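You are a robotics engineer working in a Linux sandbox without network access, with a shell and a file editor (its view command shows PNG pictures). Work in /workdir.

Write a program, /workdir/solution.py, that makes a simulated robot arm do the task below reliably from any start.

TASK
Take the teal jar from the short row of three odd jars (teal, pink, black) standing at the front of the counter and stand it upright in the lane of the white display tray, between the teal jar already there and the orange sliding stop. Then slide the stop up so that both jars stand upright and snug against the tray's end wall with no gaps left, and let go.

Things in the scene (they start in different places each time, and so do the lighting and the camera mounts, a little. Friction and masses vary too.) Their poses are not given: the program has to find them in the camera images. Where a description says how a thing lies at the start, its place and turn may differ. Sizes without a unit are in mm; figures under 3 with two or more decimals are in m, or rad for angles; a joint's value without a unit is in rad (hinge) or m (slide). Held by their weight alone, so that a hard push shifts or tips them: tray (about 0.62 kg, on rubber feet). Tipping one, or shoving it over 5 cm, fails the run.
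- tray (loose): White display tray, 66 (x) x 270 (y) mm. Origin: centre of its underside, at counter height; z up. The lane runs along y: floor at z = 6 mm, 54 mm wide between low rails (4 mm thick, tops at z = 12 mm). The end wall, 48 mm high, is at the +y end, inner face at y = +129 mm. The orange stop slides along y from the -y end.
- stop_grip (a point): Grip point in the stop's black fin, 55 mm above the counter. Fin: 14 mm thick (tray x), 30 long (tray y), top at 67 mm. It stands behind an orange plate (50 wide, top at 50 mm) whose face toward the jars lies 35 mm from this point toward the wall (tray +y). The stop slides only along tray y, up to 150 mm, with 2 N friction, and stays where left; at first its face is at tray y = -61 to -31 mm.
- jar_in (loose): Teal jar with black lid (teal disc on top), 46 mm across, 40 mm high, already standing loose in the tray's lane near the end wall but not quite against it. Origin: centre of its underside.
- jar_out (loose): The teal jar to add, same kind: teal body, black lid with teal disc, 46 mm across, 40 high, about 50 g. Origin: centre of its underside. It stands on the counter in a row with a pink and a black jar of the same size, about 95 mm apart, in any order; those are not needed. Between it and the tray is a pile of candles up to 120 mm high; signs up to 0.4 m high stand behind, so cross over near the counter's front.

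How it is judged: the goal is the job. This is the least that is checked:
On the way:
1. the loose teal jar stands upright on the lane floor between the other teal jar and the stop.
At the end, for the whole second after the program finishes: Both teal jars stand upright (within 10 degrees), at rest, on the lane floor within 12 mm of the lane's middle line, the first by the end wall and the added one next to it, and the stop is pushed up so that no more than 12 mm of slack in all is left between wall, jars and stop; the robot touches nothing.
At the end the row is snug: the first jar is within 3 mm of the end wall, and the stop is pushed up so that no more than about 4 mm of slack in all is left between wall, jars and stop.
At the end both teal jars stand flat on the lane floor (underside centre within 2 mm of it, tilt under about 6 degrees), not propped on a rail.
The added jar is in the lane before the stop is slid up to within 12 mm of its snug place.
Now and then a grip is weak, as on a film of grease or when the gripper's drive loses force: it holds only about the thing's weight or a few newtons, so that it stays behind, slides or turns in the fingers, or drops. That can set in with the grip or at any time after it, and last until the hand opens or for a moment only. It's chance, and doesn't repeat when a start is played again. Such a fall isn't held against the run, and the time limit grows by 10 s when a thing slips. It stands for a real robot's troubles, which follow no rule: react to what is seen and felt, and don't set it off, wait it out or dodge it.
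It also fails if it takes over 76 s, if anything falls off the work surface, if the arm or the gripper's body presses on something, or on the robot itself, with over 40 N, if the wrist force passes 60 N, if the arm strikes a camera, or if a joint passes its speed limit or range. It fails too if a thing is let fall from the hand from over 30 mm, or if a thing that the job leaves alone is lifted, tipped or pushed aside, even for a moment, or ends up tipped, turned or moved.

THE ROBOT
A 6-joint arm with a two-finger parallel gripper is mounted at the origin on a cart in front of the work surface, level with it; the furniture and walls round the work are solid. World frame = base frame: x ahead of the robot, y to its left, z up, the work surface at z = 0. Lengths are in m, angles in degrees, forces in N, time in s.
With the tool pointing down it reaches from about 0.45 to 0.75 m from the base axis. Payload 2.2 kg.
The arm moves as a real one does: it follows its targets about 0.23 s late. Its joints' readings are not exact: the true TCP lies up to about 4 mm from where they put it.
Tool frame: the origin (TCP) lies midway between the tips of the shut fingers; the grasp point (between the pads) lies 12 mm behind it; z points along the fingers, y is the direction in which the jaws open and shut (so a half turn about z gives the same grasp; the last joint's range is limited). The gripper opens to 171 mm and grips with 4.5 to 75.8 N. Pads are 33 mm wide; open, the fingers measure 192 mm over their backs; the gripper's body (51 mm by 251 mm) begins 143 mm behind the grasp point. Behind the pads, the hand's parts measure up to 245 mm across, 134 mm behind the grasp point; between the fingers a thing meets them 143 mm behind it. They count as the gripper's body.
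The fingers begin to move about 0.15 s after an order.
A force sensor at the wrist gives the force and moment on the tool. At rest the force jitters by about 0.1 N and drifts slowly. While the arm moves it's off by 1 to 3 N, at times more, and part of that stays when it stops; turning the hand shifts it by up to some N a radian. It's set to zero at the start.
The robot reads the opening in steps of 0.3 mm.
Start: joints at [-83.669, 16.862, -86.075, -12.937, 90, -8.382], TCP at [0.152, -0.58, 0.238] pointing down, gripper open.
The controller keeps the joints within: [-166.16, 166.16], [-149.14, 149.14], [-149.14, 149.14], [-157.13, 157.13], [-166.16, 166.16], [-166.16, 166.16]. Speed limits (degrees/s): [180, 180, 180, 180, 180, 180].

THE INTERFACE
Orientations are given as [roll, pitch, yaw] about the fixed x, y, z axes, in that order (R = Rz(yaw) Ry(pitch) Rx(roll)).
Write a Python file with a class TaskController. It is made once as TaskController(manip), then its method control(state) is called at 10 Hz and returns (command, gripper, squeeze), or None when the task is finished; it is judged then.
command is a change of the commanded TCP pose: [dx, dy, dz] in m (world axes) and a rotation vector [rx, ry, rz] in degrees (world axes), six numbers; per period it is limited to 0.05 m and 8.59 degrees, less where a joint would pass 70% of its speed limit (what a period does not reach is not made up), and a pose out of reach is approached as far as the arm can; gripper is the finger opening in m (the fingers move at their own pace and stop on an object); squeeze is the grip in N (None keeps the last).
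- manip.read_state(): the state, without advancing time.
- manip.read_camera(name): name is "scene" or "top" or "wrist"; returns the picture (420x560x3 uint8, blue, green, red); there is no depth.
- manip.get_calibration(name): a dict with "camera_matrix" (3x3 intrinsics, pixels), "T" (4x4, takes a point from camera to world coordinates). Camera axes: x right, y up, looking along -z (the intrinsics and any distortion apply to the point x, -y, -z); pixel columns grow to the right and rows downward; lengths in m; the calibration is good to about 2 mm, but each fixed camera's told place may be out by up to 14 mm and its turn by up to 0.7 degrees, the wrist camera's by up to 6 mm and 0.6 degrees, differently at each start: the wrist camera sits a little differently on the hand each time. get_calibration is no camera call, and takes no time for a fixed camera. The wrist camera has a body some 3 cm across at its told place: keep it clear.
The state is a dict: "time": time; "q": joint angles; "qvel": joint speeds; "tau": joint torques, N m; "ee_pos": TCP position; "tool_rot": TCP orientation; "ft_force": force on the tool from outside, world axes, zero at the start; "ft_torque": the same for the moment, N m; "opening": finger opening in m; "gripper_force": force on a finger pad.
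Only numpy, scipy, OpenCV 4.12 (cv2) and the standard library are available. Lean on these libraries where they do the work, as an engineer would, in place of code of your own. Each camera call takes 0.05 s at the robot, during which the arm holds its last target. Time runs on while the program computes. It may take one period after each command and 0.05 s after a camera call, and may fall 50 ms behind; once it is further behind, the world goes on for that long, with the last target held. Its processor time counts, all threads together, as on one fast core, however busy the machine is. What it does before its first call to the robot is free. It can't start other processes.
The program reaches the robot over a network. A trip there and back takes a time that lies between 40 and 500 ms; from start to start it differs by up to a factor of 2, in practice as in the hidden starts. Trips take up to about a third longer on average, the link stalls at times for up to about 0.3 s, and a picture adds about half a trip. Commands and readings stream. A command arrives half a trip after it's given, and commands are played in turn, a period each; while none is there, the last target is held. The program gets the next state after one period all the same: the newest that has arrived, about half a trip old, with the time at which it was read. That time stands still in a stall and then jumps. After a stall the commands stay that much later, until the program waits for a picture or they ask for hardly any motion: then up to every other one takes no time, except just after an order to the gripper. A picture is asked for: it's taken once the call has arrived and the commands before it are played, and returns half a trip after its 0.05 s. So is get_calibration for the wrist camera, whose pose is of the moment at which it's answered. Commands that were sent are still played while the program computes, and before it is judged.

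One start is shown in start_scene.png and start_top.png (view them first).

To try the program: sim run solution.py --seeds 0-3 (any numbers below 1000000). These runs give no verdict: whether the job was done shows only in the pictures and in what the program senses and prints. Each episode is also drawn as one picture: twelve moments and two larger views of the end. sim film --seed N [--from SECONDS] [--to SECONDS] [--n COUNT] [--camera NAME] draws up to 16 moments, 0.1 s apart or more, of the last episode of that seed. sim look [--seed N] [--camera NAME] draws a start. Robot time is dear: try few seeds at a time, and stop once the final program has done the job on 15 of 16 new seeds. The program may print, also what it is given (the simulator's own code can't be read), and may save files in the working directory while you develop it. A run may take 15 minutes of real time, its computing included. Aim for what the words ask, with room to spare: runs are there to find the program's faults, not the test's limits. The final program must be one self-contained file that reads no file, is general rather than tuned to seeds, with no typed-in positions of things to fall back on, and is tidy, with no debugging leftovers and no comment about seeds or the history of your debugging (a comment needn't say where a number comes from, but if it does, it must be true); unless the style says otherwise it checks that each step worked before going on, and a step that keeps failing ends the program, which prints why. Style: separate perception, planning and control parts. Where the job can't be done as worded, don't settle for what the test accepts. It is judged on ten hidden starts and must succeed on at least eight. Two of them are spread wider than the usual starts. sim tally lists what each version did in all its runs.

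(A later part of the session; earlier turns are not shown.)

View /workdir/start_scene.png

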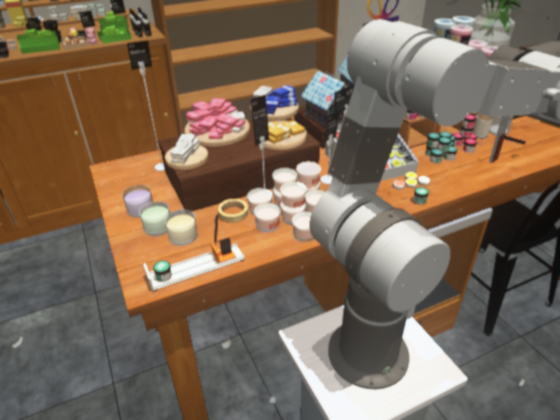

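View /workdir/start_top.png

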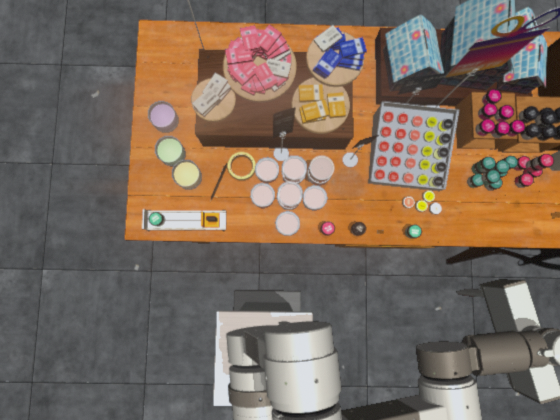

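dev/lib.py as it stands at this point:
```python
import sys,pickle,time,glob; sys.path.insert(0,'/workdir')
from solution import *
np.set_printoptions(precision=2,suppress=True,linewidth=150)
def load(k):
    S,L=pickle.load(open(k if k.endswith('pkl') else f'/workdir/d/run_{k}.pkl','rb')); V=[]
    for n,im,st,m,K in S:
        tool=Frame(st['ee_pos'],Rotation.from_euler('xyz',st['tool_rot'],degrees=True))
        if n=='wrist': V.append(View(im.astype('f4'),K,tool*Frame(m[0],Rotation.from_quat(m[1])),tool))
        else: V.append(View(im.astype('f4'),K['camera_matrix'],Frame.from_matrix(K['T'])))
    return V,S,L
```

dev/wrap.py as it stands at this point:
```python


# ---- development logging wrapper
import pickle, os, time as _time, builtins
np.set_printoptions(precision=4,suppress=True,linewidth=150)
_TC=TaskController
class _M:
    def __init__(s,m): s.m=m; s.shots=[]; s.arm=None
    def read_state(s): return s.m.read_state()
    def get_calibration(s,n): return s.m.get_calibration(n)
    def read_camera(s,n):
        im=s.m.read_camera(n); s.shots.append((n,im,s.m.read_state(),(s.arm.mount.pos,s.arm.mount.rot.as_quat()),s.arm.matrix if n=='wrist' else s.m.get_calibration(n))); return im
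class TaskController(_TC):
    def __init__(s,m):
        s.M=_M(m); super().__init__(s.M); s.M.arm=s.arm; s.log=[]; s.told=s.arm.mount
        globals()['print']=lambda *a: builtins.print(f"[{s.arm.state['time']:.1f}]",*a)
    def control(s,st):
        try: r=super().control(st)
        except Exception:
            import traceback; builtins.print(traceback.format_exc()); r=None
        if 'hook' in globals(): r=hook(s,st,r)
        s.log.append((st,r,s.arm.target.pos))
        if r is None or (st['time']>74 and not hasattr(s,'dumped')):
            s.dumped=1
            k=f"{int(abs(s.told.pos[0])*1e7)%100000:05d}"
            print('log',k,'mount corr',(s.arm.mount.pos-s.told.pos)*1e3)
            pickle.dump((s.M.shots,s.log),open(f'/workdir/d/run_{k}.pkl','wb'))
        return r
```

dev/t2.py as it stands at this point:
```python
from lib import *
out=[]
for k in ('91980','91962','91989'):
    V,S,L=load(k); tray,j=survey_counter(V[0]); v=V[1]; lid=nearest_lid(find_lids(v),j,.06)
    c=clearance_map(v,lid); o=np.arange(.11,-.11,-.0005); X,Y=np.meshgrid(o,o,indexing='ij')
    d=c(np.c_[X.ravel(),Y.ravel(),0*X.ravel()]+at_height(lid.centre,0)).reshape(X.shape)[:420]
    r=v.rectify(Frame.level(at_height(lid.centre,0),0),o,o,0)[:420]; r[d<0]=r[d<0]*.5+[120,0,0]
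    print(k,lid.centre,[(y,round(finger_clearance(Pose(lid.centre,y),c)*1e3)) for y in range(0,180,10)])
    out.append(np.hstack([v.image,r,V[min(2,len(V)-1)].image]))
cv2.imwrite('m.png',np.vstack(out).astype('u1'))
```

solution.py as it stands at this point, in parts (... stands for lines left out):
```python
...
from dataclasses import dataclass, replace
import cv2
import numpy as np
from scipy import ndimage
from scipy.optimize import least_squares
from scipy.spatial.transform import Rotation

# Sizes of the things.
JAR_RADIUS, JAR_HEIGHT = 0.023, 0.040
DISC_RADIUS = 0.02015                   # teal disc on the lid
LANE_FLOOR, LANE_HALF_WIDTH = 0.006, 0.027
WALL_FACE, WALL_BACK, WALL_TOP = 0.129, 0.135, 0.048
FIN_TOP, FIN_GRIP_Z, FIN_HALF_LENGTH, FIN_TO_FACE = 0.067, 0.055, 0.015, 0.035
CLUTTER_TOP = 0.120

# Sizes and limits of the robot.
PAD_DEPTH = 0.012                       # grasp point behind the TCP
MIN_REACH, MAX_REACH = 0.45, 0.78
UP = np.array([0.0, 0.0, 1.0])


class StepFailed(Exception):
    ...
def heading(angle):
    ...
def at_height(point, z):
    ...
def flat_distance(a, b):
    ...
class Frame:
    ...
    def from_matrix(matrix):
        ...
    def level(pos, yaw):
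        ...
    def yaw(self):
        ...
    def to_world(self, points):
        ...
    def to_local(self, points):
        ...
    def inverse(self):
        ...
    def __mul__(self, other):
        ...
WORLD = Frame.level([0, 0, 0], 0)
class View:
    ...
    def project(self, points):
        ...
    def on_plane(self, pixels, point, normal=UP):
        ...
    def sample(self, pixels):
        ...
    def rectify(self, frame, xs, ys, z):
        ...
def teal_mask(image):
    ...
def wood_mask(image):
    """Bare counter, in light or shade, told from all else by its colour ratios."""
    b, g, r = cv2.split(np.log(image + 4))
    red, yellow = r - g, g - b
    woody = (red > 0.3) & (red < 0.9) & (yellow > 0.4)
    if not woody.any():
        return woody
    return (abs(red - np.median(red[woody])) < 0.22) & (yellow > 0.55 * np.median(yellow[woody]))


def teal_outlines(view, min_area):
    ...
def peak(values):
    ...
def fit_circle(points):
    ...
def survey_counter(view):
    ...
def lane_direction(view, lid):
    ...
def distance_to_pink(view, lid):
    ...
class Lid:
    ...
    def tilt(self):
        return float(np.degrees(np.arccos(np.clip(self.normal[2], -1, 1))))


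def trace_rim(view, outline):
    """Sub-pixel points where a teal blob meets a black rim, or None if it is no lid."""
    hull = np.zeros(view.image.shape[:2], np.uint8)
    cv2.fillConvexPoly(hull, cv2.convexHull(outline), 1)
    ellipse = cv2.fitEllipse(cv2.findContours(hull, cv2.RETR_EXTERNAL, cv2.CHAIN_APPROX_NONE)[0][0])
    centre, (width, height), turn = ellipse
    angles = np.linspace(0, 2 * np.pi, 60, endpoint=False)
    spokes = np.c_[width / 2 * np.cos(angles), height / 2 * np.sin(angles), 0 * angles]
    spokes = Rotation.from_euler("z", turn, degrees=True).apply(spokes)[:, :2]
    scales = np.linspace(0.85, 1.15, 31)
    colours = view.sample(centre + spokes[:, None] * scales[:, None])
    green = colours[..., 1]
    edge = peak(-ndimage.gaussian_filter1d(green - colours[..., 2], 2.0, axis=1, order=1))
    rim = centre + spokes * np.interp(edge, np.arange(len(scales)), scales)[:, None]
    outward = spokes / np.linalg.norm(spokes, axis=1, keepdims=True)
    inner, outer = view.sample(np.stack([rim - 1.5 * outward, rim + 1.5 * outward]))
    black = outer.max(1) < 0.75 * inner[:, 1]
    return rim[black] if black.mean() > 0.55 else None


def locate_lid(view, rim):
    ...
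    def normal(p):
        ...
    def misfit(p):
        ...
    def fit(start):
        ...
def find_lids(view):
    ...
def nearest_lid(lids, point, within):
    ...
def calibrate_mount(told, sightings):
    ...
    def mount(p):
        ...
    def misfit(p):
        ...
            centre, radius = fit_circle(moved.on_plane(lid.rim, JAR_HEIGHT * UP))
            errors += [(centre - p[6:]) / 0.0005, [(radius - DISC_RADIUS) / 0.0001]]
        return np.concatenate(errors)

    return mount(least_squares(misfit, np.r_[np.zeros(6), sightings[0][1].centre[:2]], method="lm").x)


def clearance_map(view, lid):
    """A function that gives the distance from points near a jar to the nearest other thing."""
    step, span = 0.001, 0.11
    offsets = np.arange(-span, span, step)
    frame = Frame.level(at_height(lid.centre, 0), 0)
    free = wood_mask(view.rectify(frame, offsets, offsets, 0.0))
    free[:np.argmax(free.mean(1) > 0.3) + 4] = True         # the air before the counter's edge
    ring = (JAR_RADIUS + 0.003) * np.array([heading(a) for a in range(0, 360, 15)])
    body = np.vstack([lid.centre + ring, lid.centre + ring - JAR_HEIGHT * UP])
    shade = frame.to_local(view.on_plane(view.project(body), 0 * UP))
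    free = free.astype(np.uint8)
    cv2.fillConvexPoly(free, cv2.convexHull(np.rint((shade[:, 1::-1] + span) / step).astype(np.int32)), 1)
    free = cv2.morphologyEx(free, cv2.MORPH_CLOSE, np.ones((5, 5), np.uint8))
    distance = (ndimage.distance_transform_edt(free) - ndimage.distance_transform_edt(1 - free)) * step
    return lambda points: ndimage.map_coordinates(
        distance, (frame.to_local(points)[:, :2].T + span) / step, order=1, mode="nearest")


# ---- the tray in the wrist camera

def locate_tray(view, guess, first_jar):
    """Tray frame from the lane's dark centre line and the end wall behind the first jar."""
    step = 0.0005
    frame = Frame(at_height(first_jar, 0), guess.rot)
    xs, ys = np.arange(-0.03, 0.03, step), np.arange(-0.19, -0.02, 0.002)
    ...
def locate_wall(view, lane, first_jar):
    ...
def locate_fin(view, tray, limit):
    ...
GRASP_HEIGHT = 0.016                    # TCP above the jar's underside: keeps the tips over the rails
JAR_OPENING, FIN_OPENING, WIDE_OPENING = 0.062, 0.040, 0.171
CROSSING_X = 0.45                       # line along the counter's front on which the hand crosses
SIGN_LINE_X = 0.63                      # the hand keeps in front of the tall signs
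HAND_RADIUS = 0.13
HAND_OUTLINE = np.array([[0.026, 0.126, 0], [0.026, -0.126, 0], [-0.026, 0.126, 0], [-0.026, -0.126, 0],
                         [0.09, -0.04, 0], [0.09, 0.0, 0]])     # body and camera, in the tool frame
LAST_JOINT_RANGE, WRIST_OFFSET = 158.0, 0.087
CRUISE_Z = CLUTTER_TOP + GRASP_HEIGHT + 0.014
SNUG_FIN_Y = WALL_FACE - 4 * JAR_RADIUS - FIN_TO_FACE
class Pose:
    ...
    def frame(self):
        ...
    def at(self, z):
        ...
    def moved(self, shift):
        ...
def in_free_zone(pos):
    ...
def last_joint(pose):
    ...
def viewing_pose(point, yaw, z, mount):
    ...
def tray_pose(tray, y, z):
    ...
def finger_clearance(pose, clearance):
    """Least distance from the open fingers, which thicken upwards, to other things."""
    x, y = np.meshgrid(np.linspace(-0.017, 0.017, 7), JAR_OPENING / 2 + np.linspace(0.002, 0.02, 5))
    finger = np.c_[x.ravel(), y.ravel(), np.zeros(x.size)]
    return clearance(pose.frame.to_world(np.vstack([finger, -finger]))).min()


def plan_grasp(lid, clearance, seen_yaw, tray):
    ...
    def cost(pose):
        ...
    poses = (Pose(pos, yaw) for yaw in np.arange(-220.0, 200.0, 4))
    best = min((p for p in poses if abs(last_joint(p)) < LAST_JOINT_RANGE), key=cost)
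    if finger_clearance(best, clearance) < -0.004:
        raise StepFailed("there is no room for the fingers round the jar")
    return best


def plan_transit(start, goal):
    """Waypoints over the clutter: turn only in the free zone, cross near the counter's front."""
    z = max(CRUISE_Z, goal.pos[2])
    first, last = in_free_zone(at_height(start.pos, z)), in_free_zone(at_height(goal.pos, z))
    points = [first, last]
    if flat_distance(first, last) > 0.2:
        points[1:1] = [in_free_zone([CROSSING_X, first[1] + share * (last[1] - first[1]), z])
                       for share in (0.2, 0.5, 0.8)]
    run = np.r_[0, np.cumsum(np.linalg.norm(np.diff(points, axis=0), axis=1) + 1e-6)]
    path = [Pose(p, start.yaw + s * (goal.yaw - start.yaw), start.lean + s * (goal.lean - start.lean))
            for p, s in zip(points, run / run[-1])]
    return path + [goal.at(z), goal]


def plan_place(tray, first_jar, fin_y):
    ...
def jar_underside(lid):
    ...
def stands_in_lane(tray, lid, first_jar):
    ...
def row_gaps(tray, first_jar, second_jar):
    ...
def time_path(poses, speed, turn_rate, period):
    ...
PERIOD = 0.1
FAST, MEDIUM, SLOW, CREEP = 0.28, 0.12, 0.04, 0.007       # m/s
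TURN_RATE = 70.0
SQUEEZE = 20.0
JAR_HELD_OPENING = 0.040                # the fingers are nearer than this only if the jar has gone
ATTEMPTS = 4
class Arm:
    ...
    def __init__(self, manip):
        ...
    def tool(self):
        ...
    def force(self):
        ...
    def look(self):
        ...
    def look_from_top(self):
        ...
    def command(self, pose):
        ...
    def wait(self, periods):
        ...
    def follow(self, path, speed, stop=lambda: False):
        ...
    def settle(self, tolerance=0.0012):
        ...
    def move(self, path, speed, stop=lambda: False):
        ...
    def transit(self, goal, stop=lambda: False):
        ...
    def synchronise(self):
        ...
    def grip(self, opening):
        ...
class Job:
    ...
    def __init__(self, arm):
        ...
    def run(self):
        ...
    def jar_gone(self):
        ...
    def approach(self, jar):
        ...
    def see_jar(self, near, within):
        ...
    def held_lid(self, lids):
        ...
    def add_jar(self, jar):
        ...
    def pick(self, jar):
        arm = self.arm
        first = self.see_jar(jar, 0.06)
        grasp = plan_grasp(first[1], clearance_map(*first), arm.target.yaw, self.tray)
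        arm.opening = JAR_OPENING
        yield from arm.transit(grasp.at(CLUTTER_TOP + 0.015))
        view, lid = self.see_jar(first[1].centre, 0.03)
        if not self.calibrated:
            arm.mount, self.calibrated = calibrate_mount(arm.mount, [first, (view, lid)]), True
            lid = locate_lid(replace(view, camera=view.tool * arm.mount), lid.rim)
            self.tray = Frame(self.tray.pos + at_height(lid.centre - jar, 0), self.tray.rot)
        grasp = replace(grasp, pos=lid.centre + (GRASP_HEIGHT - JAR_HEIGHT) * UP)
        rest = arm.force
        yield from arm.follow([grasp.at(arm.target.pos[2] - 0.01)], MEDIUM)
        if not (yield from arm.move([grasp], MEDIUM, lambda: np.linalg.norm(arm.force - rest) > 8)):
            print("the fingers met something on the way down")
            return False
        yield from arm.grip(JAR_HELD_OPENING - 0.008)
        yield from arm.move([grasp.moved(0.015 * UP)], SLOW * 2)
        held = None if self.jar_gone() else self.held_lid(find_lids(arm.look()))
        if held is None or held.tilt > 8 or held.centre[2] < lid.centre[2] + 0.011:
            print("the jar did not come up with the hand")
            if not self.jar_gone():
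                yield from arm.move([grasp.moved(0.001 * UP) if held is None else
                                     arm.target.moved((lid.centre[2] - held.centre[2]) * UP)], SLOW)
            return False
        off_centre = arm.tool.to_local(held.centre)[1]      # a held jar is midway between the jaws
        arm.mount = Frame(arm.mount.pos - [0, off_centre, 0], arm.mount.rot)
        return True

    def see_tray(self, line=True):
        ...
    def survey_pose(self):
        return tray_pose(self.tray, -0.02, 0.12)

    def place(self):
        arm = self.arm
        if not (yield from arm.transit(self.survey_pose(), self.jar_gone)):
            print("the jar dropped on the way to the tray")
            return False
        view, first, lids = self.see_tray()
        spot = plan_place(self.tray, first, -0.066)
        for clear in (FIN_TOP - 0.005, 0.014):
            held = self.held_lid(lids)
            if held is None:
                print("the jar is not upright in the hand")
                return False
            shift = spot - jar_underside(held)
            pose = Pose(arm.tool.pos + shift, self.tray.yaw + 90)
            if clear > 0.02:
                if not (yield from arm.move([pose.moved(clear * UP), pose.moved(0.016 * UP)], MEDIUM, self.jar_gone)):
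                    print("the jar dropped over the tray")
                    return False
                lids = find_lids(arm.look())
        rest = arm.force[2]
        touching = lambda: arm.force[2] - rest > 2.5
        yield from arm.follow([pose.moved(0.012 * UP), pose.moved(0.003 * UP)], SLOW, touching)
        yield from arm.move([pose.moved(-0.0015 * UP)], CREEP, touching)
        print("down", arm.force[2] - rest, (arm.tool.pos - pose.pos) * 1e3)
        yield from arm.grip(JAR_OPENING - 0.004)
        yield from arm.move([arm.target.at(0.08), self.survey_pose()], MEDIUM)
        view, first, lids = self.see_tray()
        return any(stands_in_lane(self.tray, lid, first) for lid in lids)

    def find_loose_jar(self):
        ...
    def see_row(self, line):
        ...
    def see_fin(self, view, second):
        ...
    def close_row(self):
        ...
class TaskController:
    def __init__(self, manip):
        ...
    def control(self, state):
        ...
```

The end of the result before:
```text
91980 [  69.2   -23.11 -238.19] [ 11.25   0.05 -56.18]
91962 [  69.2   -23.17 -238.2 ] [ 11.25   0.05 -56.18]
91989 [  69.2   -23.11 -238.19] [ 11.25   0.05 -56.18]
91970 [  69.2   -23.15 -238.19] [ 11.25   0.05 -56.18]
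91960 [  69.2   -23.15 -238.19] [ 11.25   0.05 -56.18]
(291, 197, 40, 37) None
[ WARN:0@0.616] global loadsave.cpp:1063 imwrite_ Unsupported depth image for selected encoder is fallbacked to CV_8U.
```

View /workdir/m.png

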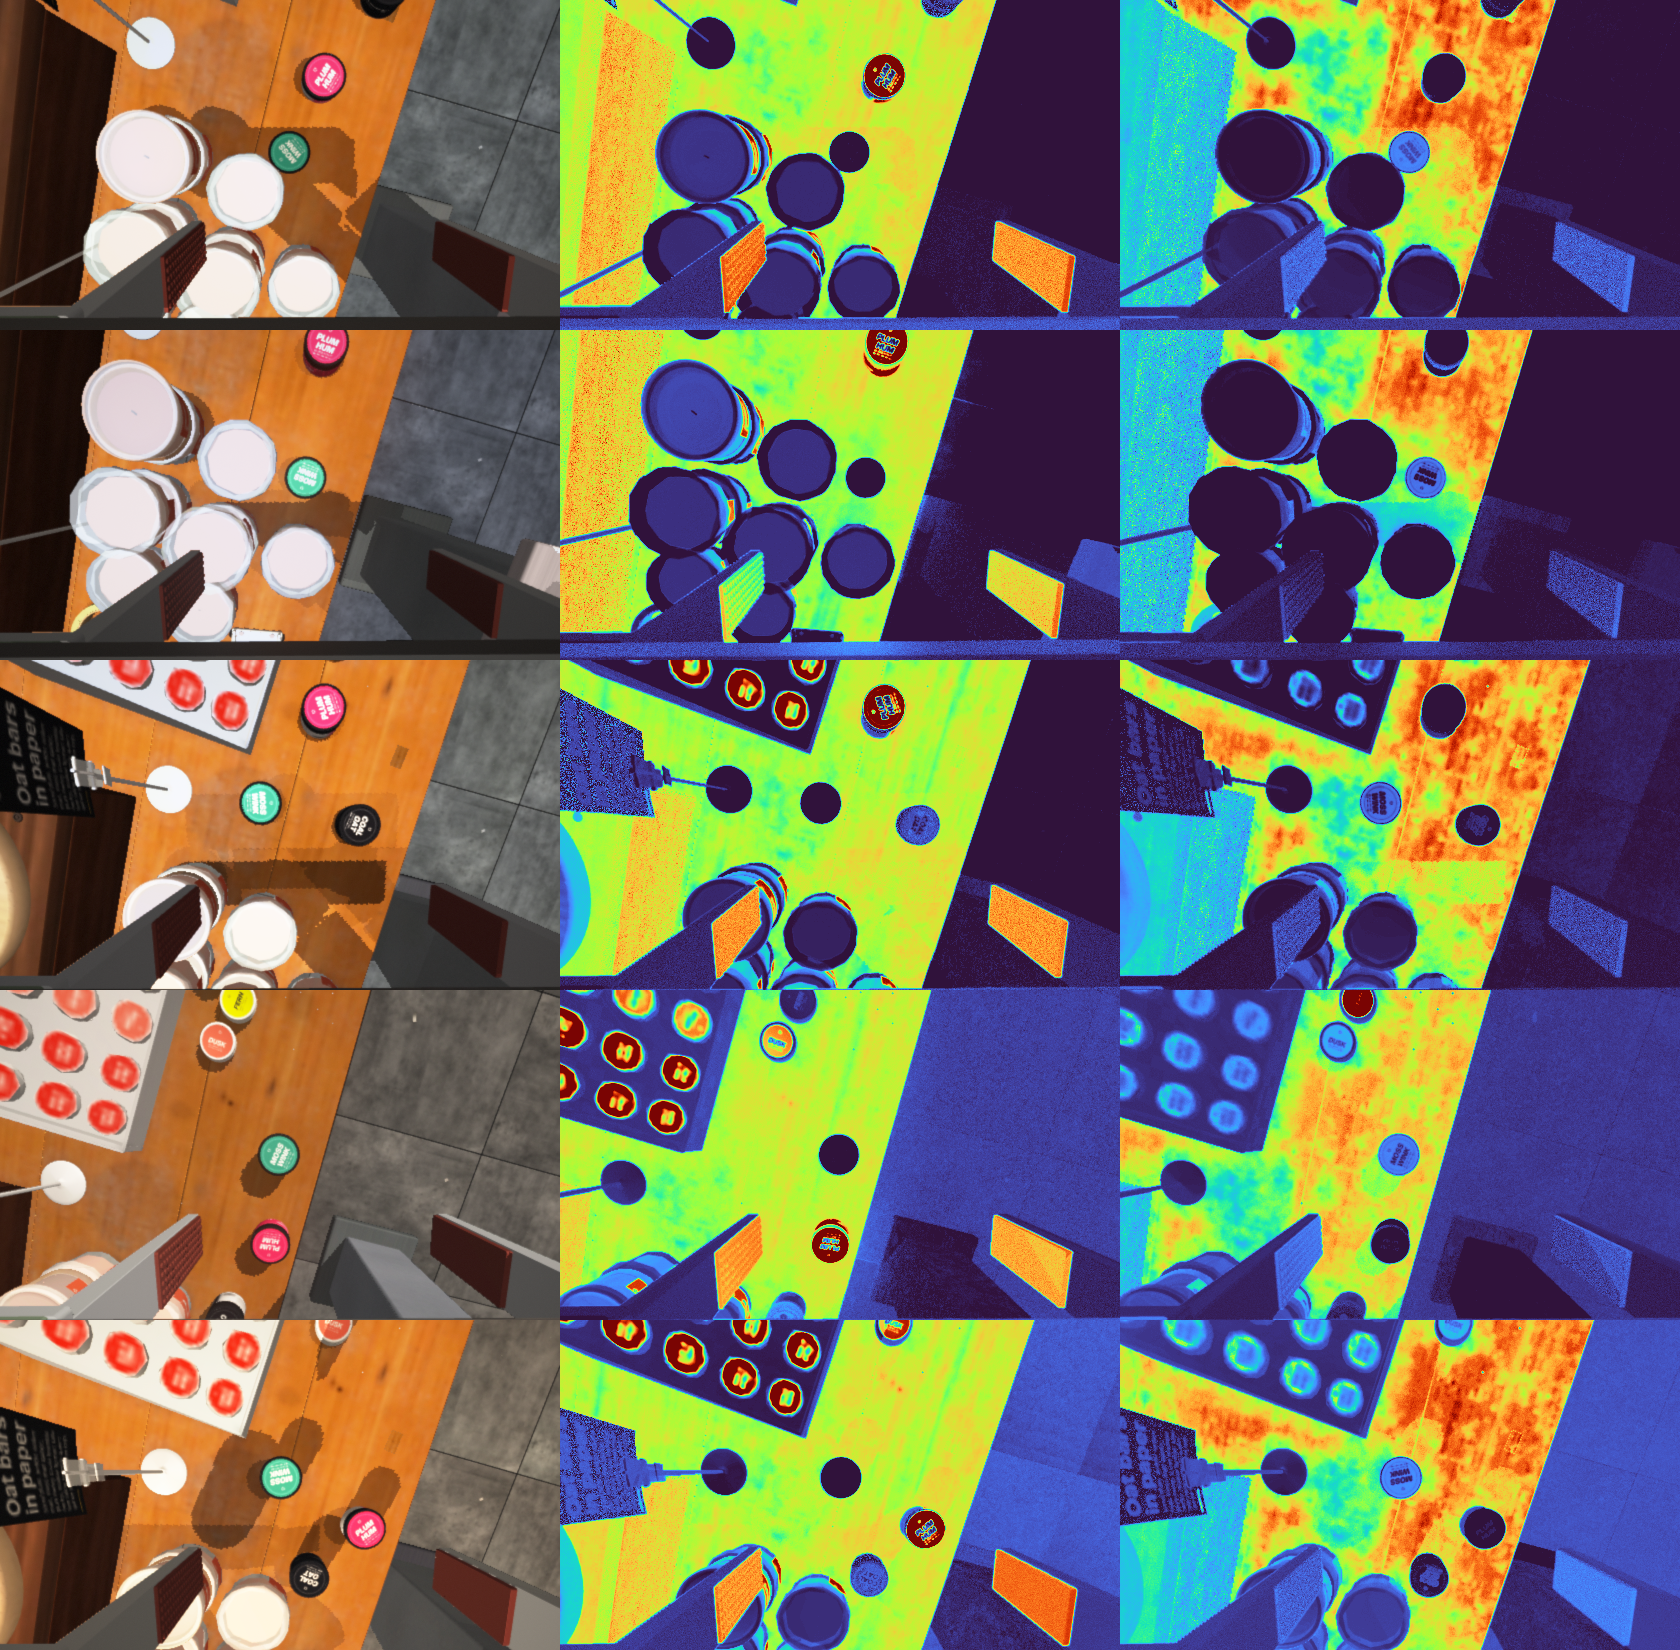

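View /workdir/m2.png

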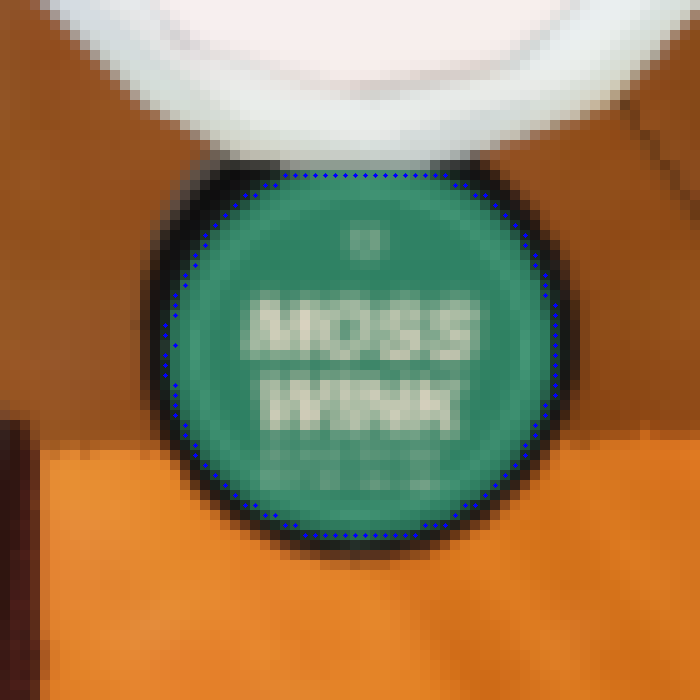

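```bash
cd /workdir; python3 - <<'E'
s=open('dev/part1.py').read()
s=s.replace("(abs(red - np.median(red[woody])) < 0.22) & (yellow > 0.55 * np.median(yellow[woody]))","(abs(red - np.median(red[woody])) < 0.2) & (yellow > 0.25 * np.median(yellow[woody]))")
s=s.replace("""    green = colours[..., 1]
    edge = peak(-ndimage.gaussian_filter1d(green - colours[..., 2], 2.0, axis=1, order=1))
""","""    teal = np.maximum(colours[..., 1] - colours[..., 2], 0)
    edge = peak(-ndimage.gaussian_filter1d(teal, 2.5, axis=1, order=1, mode="nearest"))
""")
s=s.replace("np.stack([rim - 1.5 * outward, rim + 1.5 * outward])","np.stack([rim - 1.2 * outward, rim + 1.2 * outward])")
s=s.replace("black = outer.max(1) < 0.75 * inner[:, 1]","black = outer[:, 1] < 0.7 * inner[:, 1]")
open('dev/part1.py','w').write(s)
E
cat dev/part1.py dev/part2.py > solution.py; python3 dev/t2.py; cat > dev/t4.py <<'E'
from lib import *
for f in sorted(glob.glob('d/run_*.pkl')):
    V,S,L=load(f); print(f)
    for v,s in zip(V[1:],S[1:]):
        print('  ',round(s[2]['time'],1),round(v.tool.pos[2]*1e3),[(len(l.rim),round(l.tilt),round(l.centre[2]*1e3,1)) for l in find_lids(v)])
V,S,L=load('91972'); 
cv2.imwrite('m2.png',np.hstack([cv2.resize(V[3].image[:350,:420],None,fx=2,fy=2),cv2.resize(V[2].image[:350,:420],None,fx=2,fy=2)]).astype('u1'))
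E
python3 dev/t4.py
```

View /workdir/m2.png

```text
91980 [ 0.5  -0.21  0.04] [(0, -24), (10, -16), (20, -8), (30, -2), (40, 5), (50, 11), (60, 14), (70, 7), (80, 1), (90, -6), (100, -13), (110, -21), (120, -25), (130, -25), (140, -25), (150, -24), (160, -25), (170, -25)]
91962 [ 0.46 -0.16  0.03] [(0, 2), (10, 4), (20, 2), (30, 1), (40, -3), (50, -10), (60, -16), (70, -19), (80, -18), (90, -16), (100, -17), (110, -19), (120, -17), (130, -12), (140, -4), (150, 5), (160, 3), (170, 1)]
91989 [ 0.57 -0.3   0.04] [(0, 11), (10, 5), (20, 7), (30, 8), (40, 7), (50, 5), (60, 11), (70, 19), (80, 27), (90, 33), (100, 33), (110, 31), (120, 31), (130, 34), (140, 39), (150, 33), (160, 27), (170, 19)]
d/run_91937.pkl
   3.4 161 [(60, 0, np.float64(39.9))]
   6.9 135 [(60, 0, np.float64(36.3))]
   10.4 29 [(60, 0, np.float64(52.7))]
   15.2 120 [(60, 0, np.float64(143.0)), (60, 0, np.float64(46.5))]
   17.2 39 [(60, 0, np.float64(62.1)), (60, 0, np.float64(45.2))]
   21.1 120 [(60, 0, np.float64(44.8)), (60, 0, np.float64(47.0))]
   21.3 120 [(60, 0, np.float64(44.8)), (60, 0, np.float64(46.6))]
   26.6 43 [(60, 0, np.float64(45.2)), (60, 0, np.float64(46.1))]
   27.9 43 [(60, 0, np.float64(45.2)), (60, 0, np.float64(46.4))]
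   30.0 120 [(59, 0, np.float64(46.5)), (60, 0, np.float64(46.9))]
d/run_91960.pkl
   3.8 161 [(60, 0, np.float64(44.8))]
   6.8 135 [(60, 0, np.float64(43.7))]
   11.0 31 [(60, 0, np.float64(54.0))]
   16.0 120 [(60, 0, np.float64(143.3)), (60, 0, np.float64(46.2))]
   18.2 39 [(60, 0, np.float64(62.0)), (60, 0, np.float64(45.6))]
   23.6 120 [(60, 0, np.float64(46.2)), (60, 0, np.float64(46.7))]
   23.9 120 [(60, 0, np.float64(45.8)), (60, 0, np.float64(46.5))]
   29.1 43 [(60, 0, np.float64(45.8)), (60, 0, np.float64(46.4))]
   30.5 43 [(60, 0, np.float64(45.7)), (60, 0, np.float64(46.1))]
   33.0 120 [(60, 0, np.float64(46.2)), (60, 0, np.float64(46.6))]
d/run_91962.pkl
   4.2 161 [(60, 0, np.float64(32.0))]
d/run_91970.pkl
   3.3 161 [(60, 0, np.float64(40.3))]
   7.1 135 [(60, 0, np.float64(40.2))]
   10.7 31 [(57, 0, np.float64(54.6))]
   15.2 120 [(57, 0, np.float64(143.9)), (60, 0, np.float64(45.1))]
   17.4 38 [(58, 0, np.float64(62.2)), (59, 0, np.float64(45.7))]
   22.8 120 [(60, 0, np.float64(45.5)), (60, 0, np.float64(45.1))]
   23.0 120 [(60, 0, np.float64(45.9)), (60, 0, np.float64(45.1))]
   28.3 43 [(59, 0, np.float64(45.3)), (58, 0, np.float64(45.8))]
   29.9 43 [(60, 0, np.float64(45.4)), (57, 0, np.float64(45.8))]
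   32.4 120 [(60, 0, np.float64(45.4)), (57, 0, np.float64(45.8))]
d/run_91972.pkl
   3.5 161 [(60, 0, np.float64(38.8))]
   6.5 135 [(60, 0, np.float64(38.9))]
   10.1 30 [(60, 0, np.float64(54.9))]
   14.7 120 [(60, 0, np.float64(144.7)), (60, 0, np.float64(48.2))]
   16.9 37 [(60, 0, np.float64(62.0)), (60, 0, np.float64(47.4))]
   22.5 120 [(60, 0, np.float64(47.5)), (60, 0, np.float64(48.7))]
   22.7 120 [(60, 0, np.float64(47.9)), (60, 0, np.float64(48.8))]
   28.7 43 [(60, 0, np.float64(47.8)), (60, 0, np.float64(48.3))]
   30.4 43 [(60, 0, np.float64(47.6)), (60, 0, np.float64(48.3))]
   32.8 120 [(60, 0, np.float64(47.9)), (60, 0, np.float64(48.6))]
d/run_91980.pkl
   3.7 161 [(60, 0, np.float64(38.6))]
   6.9 135 [(53, 0, np.float64(38.7))]
   7.0 135 [(53, 0, np.float64(38.5))]
   7.2 135 [(53, 0, np.float64(38.5))]
d/run_91989.pkl
   3.7 161 [(60, 0, np.float64(40.3))]
   6.8 135 [(60, 0, np.float64(39.2))]
   10.5 30 [(60, 0, np.float64(54.9))]
   17.2 120 [(60, 0, np.float64(145.0)), (60, 0, np.float64(47.0))]
   19.2 37 [(59, 0, np.float64(61.9)), (60, 0, np.float64(46.4))]
   24.8 120 [(60, 0, np.float64(46.6)), (60, 0, np.float64(47.3))]
   25.0 120 [(60, 0, np.float64(46.4)), (60, 0, np.float64(47.2))]
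   30.5 43 [(60, 0, np.float64(46.5)), (60, 0, np.float64(46.6))]
   31.7 43 [(60, 0, np.float64(46.6)), (60, 0, np.float64(46.7))]
   34.1 120 [(59, 0, np.float64(47.0)), (60, 0, np.float64(46.8))]
```

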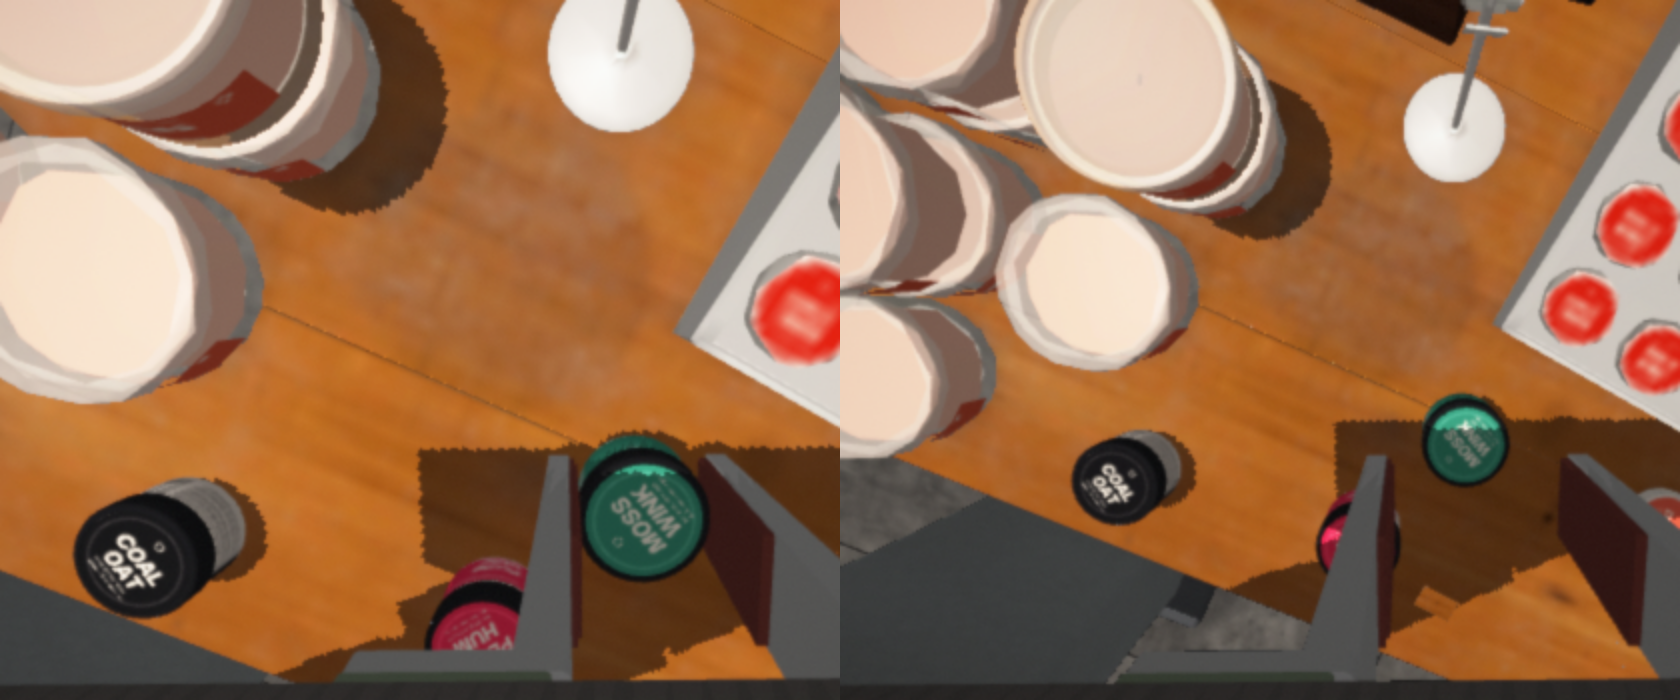

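```bash
cd /workdir; python3 - <<'E'
s=open('dev/part1.py').read()
s=s.replace("CLUTTER_TOP = 0.120\n","CANDLE_TOP, CLUTTER_TOP = 0.060, 0.120\n")
a=s.index("def clearance_map"); b=s.index("# ---- the tray in the wrist")
s=s[:a]+'''def clearance_map(view, outline):
    """A function that gives the distance from points near a jar to the nearest other thing.

    outline: points whose hull is the jar itself.
    """
    step, span = 0.001, 0.11
    offsets = np.arange(-span, span, step)
    frame = Frame.level(at_height(outline.mean(0), 0), 0)
    jar = np.zeros(view.image.shape[:2], np.uint8)
    cv2.fillConvexPoly(jar, cv2.convexHull(np.rint(view.project(outline)).astype(np.int32)), 1)
    wood = wood_mask(view.image)
    other = ~wood & (cv2.dilate(jar, np.ones((5, 5), np.uint8)) == 0)
    pale = other & (view.image.min(2) > 0.7 * np.median(view.image[..., 2][wood]))
    masks = replace(view, image=np.dstack([~other, pale, wood]).astype(np.float32))
    ground = masks.rectify(frame, offsets, offsets, 0.0) > 0.5
    rims = masks.rectify(frame, offsets, offsets, CANDLE_TOP)[..., 1] > 0.5      # candles flare at the top
    free = ground[..., 0] & ~rims
    free[:np.argmax(ground[..., 2].mean(1) > 0.3) + 4] = True                     # air before the counter's edge
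    free = cv2.morphologyEx(free.astype(np.uint8), cv2.MORPH_CLOSE, np.ones((5, 5), np.uint8))
    distance = (ndimage.distance_transform_edt(free) - ndimage.distance_transform_edt(1 - free)) * step
    return lambda points: ndimage.map_coordinates(
        distance, (frame.to_local(points)[:, :2].T + span) / step, order=1, mode="nearest")


'''+s[b:]
s=s.replace('''        return float(np.degrees(np.arccos(np.clip(self.normal[2], -1, 1))))
''','''        return float(np.degrees(np.arccos(np.clip(self.normal[2], -1, 1))))

    @property
    def outline(self):
        """Points round the jar's top and bottom edges."""
        turn = Rotation.align_vectors([self.normal], [UP])[0]
        ring = self.centre + turn.apply([JAR_RADIUS * heading(a) for a in range(0, 360, 15)])
        return np.vstack([ring, ring - JAR_HEIGHT * self.normal])
''')
open('dev/part1.py','w').write(s)
s=open('dev/part2.py').read()
s=s.replace('''open fingers, which thicken upwards, to other things."""
    x, y = np.meshgrid(np.linspace(-0.017, 0.017, 7), JAR_OPENING / 2 + np.linspace(0.002, 0.02, 5))''','''open fingers to other things."""
    x, y = np.meshgrid(np.linspace(-0.018, 0.018, 7), JAR_OPENING / 2 + np.linspace(0, 0.013, 4))''')
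s=s.replace('''def plan_transit(''','''def plan_lift(grasp, outline, clearance):
    """The first small lift, edging away from whatever stands closest to the jar."""
    def room(shift):
        return min(clearance(outline + shift).min(), finger_clearance(grasp.moved(shift), clearance) + 0.006, 0.008)

    return max([np.zeros(3)] + [0.004 * heading(a) for a in range(0, 360, 20)], key=room) + 0.015 * UP


def plan_transit(''')
s=s.replace('''        grasp = plan_grasp(first[1], clearance_map(*first), arm.target.yaw, self.tray)
''','''        clearance = clearance_map(first[0], first[1].outline)
        grasp = plan_grasp(first[1], clearance, arm.target.yaw, self.tray)
        lift = plan_lift(grasp, first[1].outline, clearance)
        print("grasp", grasp.yaw, finger_clearance(grasp, clearance), lift)
''')
s=s.replace("grasp.moved(0.015 * UP)], SLOW * 2)","grasp.moved(lift)], SLOW)")
s=s.replace("tray_pose(self.tray, -0.02, 0.12)","tray_pose(self.tray, -0.02, CRUISE_Z)")
s=s.replace('''        yield from arm.move([pose.moved(-0.0015 * UP)], CREEP, touching)
''','''        yield from arm.follow([pose.moved(-0.003 * UP)], CREEP, touching)
        for _ in range(10):
            if touching():
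                break
            yield from arm.wait(1)
''')
s=s.replace('''        yield from arm.grip(JAR_OPENING - 0.004)
''','''        yield from arm.follow([arm.target.at(arm.tool.pos[2])], SLOW)
        yield from arm.grip(JAR_OPENING - 0.004)
''')
open('dev/part2.py','w').write(s)
E
cat dev/part1.py dev/part2.py > solution.py; sed -i 's/clearance_map(v,lid)/clearance_map(v,lid.outline)/' dev/t2.py; python3 dev/t2.py
sed -i 's/k=f"{int(abs(s.told.pos\[0\])\*1e7)%100000:05d}"/k=f"{int(s.arm.matrix[0,2]*1e4)%100000:05d}"/' dev/wrap.py
python3 - <<'E'
s=open('/workdir/dev/wrap.py').read()
s=s.replace("            pickle.dump(","""            w=[(round(a['time'],1),round(a['gripper_force'],1),round(a['opening']*1e3,1)) for (a,r,_),(b,_2,_3) in zip(s.log[1:],s.log) if r is not None and r[1]<0.035 and b['gripper_force']>1 and (abs(a['gripper_force']-b['gripper_force'])>3 or abs(a['opening']-b['opening'])>0.0005)]
            print('grip events',w[:14])
            pickle.dump(""")
open('/workdir/dev/wrap.py','w').write(s)
E
cat solution.py dev/wrap.py > dev/logged.py
```

View /workdir/m.png

```text
91980 [ 0.5  -0.21  0.04] [(0, -23), (10, -17), (20, -9), (30, -4), (40, 3), (50, 9), (60, 11), (70, 5), (80, -2), (90, -8), (100, -14), (110, -21), (120, -23), (130, -23), (140, -21), (150, -21), (160, -23), (170, -23)]
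91962 [ 0.46 -0.16  0.03] [(0, 6), (10, 7), (20, 5), (30, 4), (40, -2), (50, -9), (60, -12), (70, -15), (80, -13), (90, -11), (100, -12), (110, -14), (120, -14), (130, -10), (140, -4), (150, 3), (160, 4), (170, 4)]
91989 [ 0.57 -0.3   0.04] [(0, 8), (10, 8), (20, 10), (30, 10), (40, 9), (50, 7), (60, 10), (70, 17), (80, 22), (90, 24), (100, 24), (110, 22), (120, 21), (130, 23), (140, 27), (150, 27), (160, 21), (170, 14)]
```

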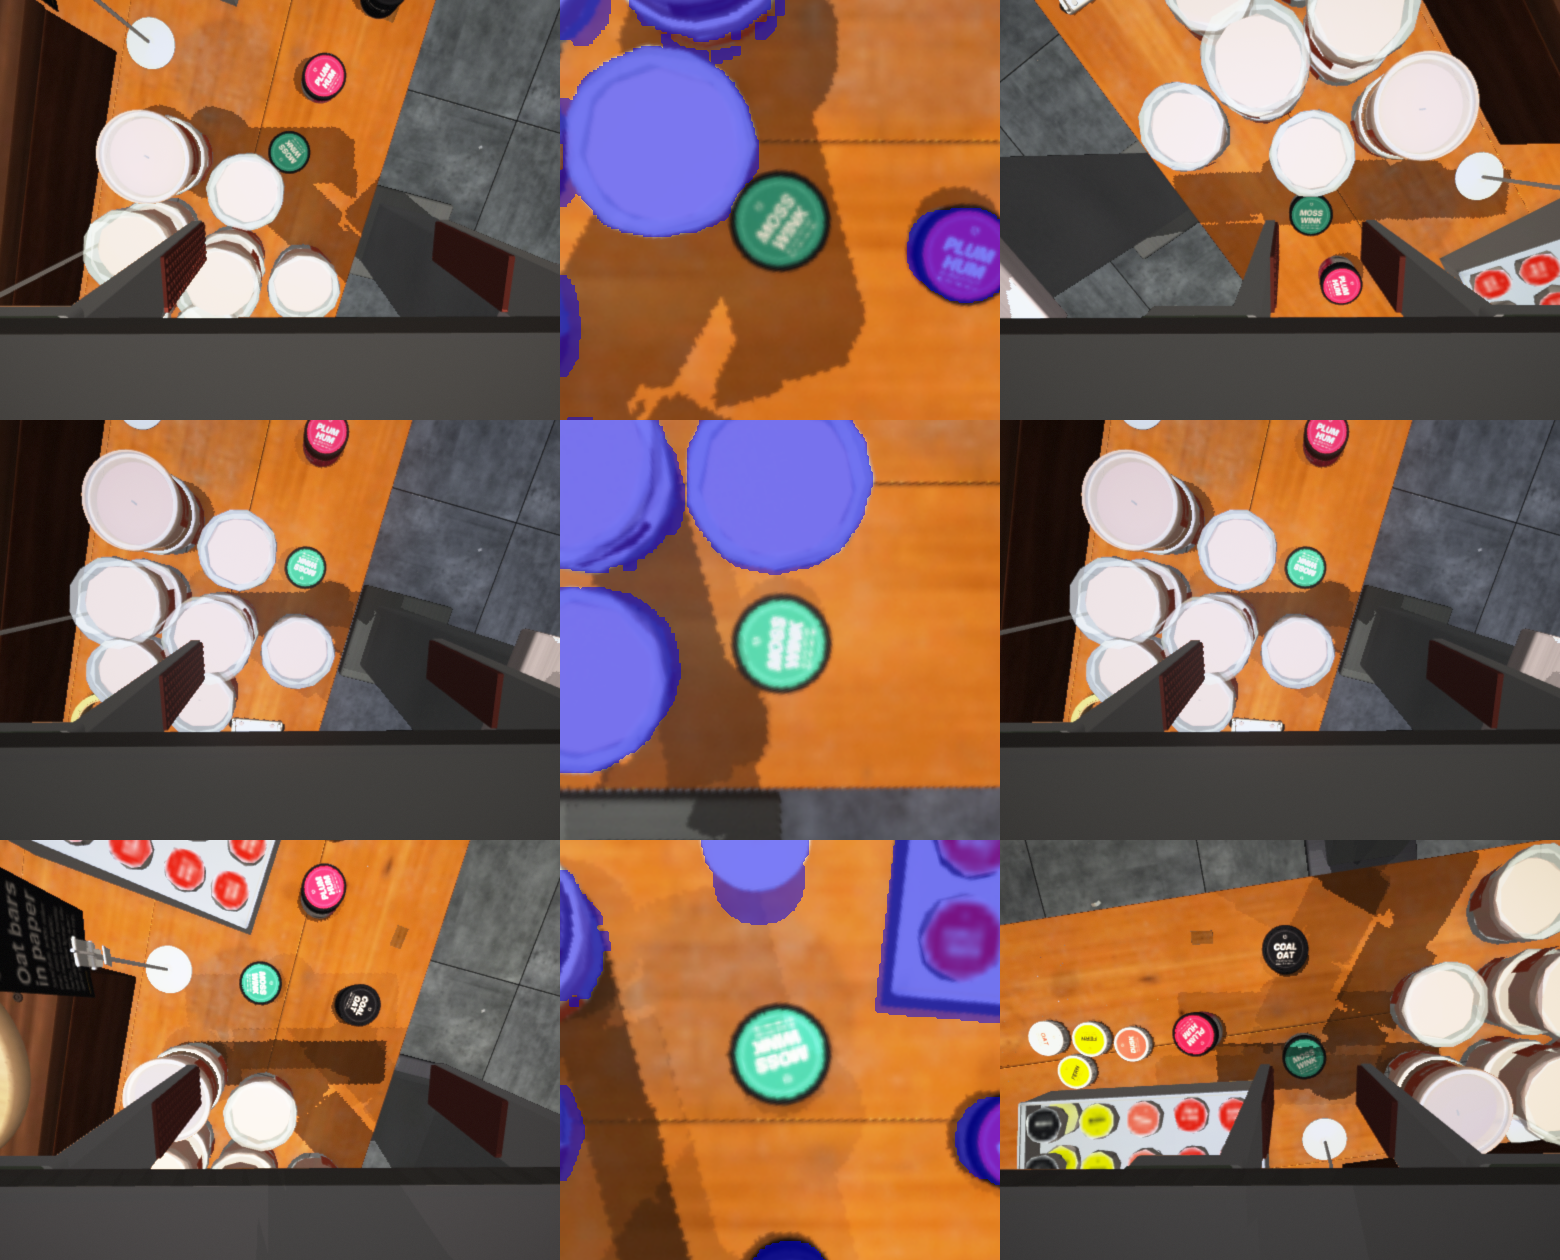

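```bash
cd /workdir; sed -i 's/view.image.min(2) > 0.7 \*/view.image.min(2) > 0.45 */' dev/part1.py; cat dev/part1.py dev/part2.py > solution.py; cat solution.py dev/wrap.py > dev/logged.py; sim run dev/logged.py --seeds 39; sim run dev/logged.py --seeds 4;  sim run dev/logged.py --seeds 10-15
```

```text
seed 39: ran (31.77 s)
  peaks (forces smoothed over 0.04 s; joint_speed as a share of its limit): {'wrist_N': 16.21, 'joint_speed': 0.39}
  printed:
    [3.7] grasp 56.0 0.011772658127653416 [-0.002  -0.0035  0.015 ]
    [17.7] down 4.443942439446992 [0.8011 0.4726 0.3556]
    [21.0] fin -0.08852621676027776 (np.float64(0.0072499999999999995), 0.012683723814152802) [0.0004 0.0401 0.0482]
    [26.5] gaps [4.2833 0.2626] 2.162200456109186 [0.4488 0.2286 0.    ]
    [27.9] gaps [-0.3369  0.1822] 6.989727852908083 [0.4488 0.2287 0.    ]
    [30.4] end [0.     0.3004] 0.01660976931452951 [0.4489 0.2292 0.    ]
    [30.4] log 56723 mount corr [-0.1433 -2.2729 -1.3621]
    [30.4] grip events []
seed 39 drawn, picture: /workdir/pics/film_10_39.png
1 run
seed 4: ran (47.58 s, 0.21 s of it while the program computed)
  peaks (forces smoothed over 0.04 s; joint_speed as a share of its limit): {'wrist_N': 11.27, 'joint_speed': 0.41}
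  printed:
    [4.2] grasp 8.0 0.004593166369610515 [0.    0.    0.015]
    [10.7] the jar did not come up with the hand
    [15.4] grasp -172.0 0.008109363466378241 [-0.0031  0.0026  0.015 ]
    [33.0] down 3.1598806547762526 [0.7104 0.3237 1.3342]
    [36.4] fin -0.06773695036768913 (np.float64(0.00875), 0.013262909267075025) [0.0013 0.038  0.0475]
    [42.0] gaps [3.6395 0.43  ] 2.581125910643379 [0.4458 0.1784 0.    ]
    [43.4] gaps [-1.0909  0.4385] 3.4621601077284883 [0.4456 0.1795 0.    ]
    [46.2] end [0.25  0.374] 0.8808601871132943 [0.4456 0.1799 0.    ]
    [46.2] log 56723 mount corr [ 0.8813 -0.3498 -7.3972]
    [46.2] grip events [(10.1, 6.8, 45.8)]
seed 4 drawn, picture: /workdir/pics/film_11_4.png
1 run
seed 10: ran (35.82 s, 0.16 s of it while the program computed)
  peaks (forces smoothed over 0.04 s; joint_speed as a share of its limit): {'wrist_N': 10.34, 'joint_speed': 0.35}
  printed:
    [4.0] grasp -176.0 0.005107181788567743 [0.    0.    0.015]
    [21.3] down 3.9519559987693564 [ 0.7917  0.3355 -0.1893]
    [24.4] fin -0.07776601399481298 (np.float64(0.014249999999999992), 0.012755717587037405) [0.0019 0.033  0.0449]
    [29.9] gaps [5.8996 0.2866] 2.2341086429888986 [0.4534 0.1889 0.    ]
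    [31.7] gaps [-1.5217  0.2448] 2.187398907795191 [0.4532 0.1902 0.    ]
    [34.4] end [-0.5     0.2026] -1.0290935710072362 [0.4531 0.1907 0.    ]
    [34.4] log 56723 mount corr [ 3.0123  3.1152 -3.9224]
    [34.4] grip events []
seed 11: ran (32.89 s, 0.05 s of it while the program computed)
  peaks (forces smoothed over 0.04 s; joint_speed as a share of its limit): {'wrist_N': 13.57, 'joint_speed': 0.38}
  printed:
    [3.2] grasp 80.0 0.03468591315397677 [0.    0.    0.015]
    [19.1] down 4.574124398392409 [ 0.8378  0.5002 -1.9067]
    [22.2] fin -0.07813260366022588 (np.float64(0.005250000000000012), 0.011716384636263344) [0.0022 0.0432 0.0452]
    [27.5] gaps [6.0731 0.429 ] 2.3240296760136627 [0.464  0.2223 0.    ]
    [29.0] gaps [-0.8376  0.0604] 4.966916641860017 [0.4641 0.2229 0.    ]
    [31.6] end [-0.25    0.0176] -1.1026274338364477 [0.4643 0.2239 0.    ]
    [31.6] log 56723 mount corr [ 4.0829 -1.8235 -1.8527]
    [31.6] grip events []
seed 12: ran (34.0 s)
  peaks (forces smoothed over 0.04 s; joint_speed as a share of its limit): {'wrist_N': 13.22, 'joint_speed': 0.39}
  printed:
    [3.5] grasp 96.0 0.022606707266064303 [0.    0.    0.015]
    [19.6] down 4.2406426275979845 [ 0.6297  0.4491 -1.2906]
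    [22.9] fin -0.07661879739165307 (np.float64(0.01625000000000002), 0.012997159819650259) [0.0015 0.0308 0.0439]
    [28.3] gaps [ 5.524  -0.0304] 2.507548248431541 [0.4464 0.2251 0.    ]
    [29.8] gaps [-0.5451 -0.0791] 4.044563766850857 [0.4464 0.2252 0.    ]
    [32.6] end [-0.25   -0.1351] -1.371536687016478 [0.4463 0.2256 0.    ]
    [32.6] log 56723 mount corr [-0.088   0.5108  4.3203]
    [32.6] grip events []
seed 13: ran (32.98 s, 0.05 s of it while the program computed)
  peaks (forces smoothed over 0.04 s; joint_speed as a share of its limit): {'wrist_N': 16.12, 'joint_speed': 0.42}
  printed:
    [3.9] grasp 8.0 0.018769359885034736 [0.    0.    0.015]
    [17.8] down 5.401670912778698 [ 0.9522  0.5632 -0.5523]
    [20.8] fin -0.07879526208341123 (np.float64(0.018749999999999996), 0.010648075668426356) [0.0015 0.0306 0.0465]
    [26.5] gaps [4.6802 0.5116] 2.249143017559158 [0.4701 0.2749 0.    ]
    [29.0] gaps [-0.7364  0.459 ] 5.866490006062169 [0.4701 0.2759 0.    ]
    [31.6] end [-0.      0.5955] 0.8359519988298536 [0.47  0.277 0.   ]
    [31.6] log 56723 mount corr [ 0.5551 -2.9358  0.1579]
    [31.6] grip events []
seed 14: ran (31.44 s)
  peaks (forces smoothed over 0.04 s; joint_speed as a share of its limit): {'wrist_N': 11.05, 'joint_speed': 0.4}
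  printed:
    [3.3] grasp 32.0 0.01817345781705244 [0.    0.    0.015]
    [17.9] down 4.891962099569639 [ 0.8601  0.612  -0.1098]
    [21.0] fin -0.07269593073427678 (np.float64(0.013500000000000019), 0.011500382489624164) [0.002  0.035  0.0437]
    [26.0] gaps [4.8448 0.5715] 2.121929669111605 [0.465  0.2404 0.    ]
    [27.5] gaps [-1.8336  0.5377] 3.037485740136344 [0.4646 0.2425 0.    ]
    [30.1] end [-0.      0.3524] 0.3786858543753657 [0.4644 0.2434 0.    ]
    [30.1] log 56723 mount corr [ 2.6132 -1.2612 -2.2424]
    [30.1] grip events []
seed 15: ran (33.16 s, 0.14 s of it while the program computed)
  peaks (forces smoothed over 0.04 s; joint_speed as a share of its limit): {'wrist_N': 20.73, 'joint_speed': 0.41}
  printed:
    [4.1] grasp 64.0 0.01859792229228523 [0.    0.    0.015]
    [19.3] down 6.025587272898786 [1.021  0.6889 0.6333]
    [22.4] fin -0.06901349044311793 (np.float64(0.017750000000000037), 0.012002025722165154) [0.0019 0.0303 0.0451]
    [27.6] gaps [3.6788 0.4126] 2.313683377394943 [0.4586 0.3127 0.    ]
    [29.0] gaps [-0.3613  0.3418] 9.887814294345459 [0.4586 0.3128 0.    ]
    [31.8] end [-0.25    0.2379] -0.31548193097113986 [0.4587 0.3132 0.    ]
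    [31.8] log 56723 mount corr [1.3533 4.6597 1.8543]
    [31.8] grip events []
seed 10 drawn, picture: /workdir/pics/film_17_10.png
seed 11 drawn, picture: /workdir/pics/film_17_11.png
seed 12 drawn, picture: /workdir/pics/film_17_12.png
seed 13 drawn, picture: /workdir/pics/film_17_13.png
seed 14 drawn, picture: /workdir/pics/film_17_14.png
seed 15 drawn, picture: /workdir/pics/film_17_15.png
6 run
```

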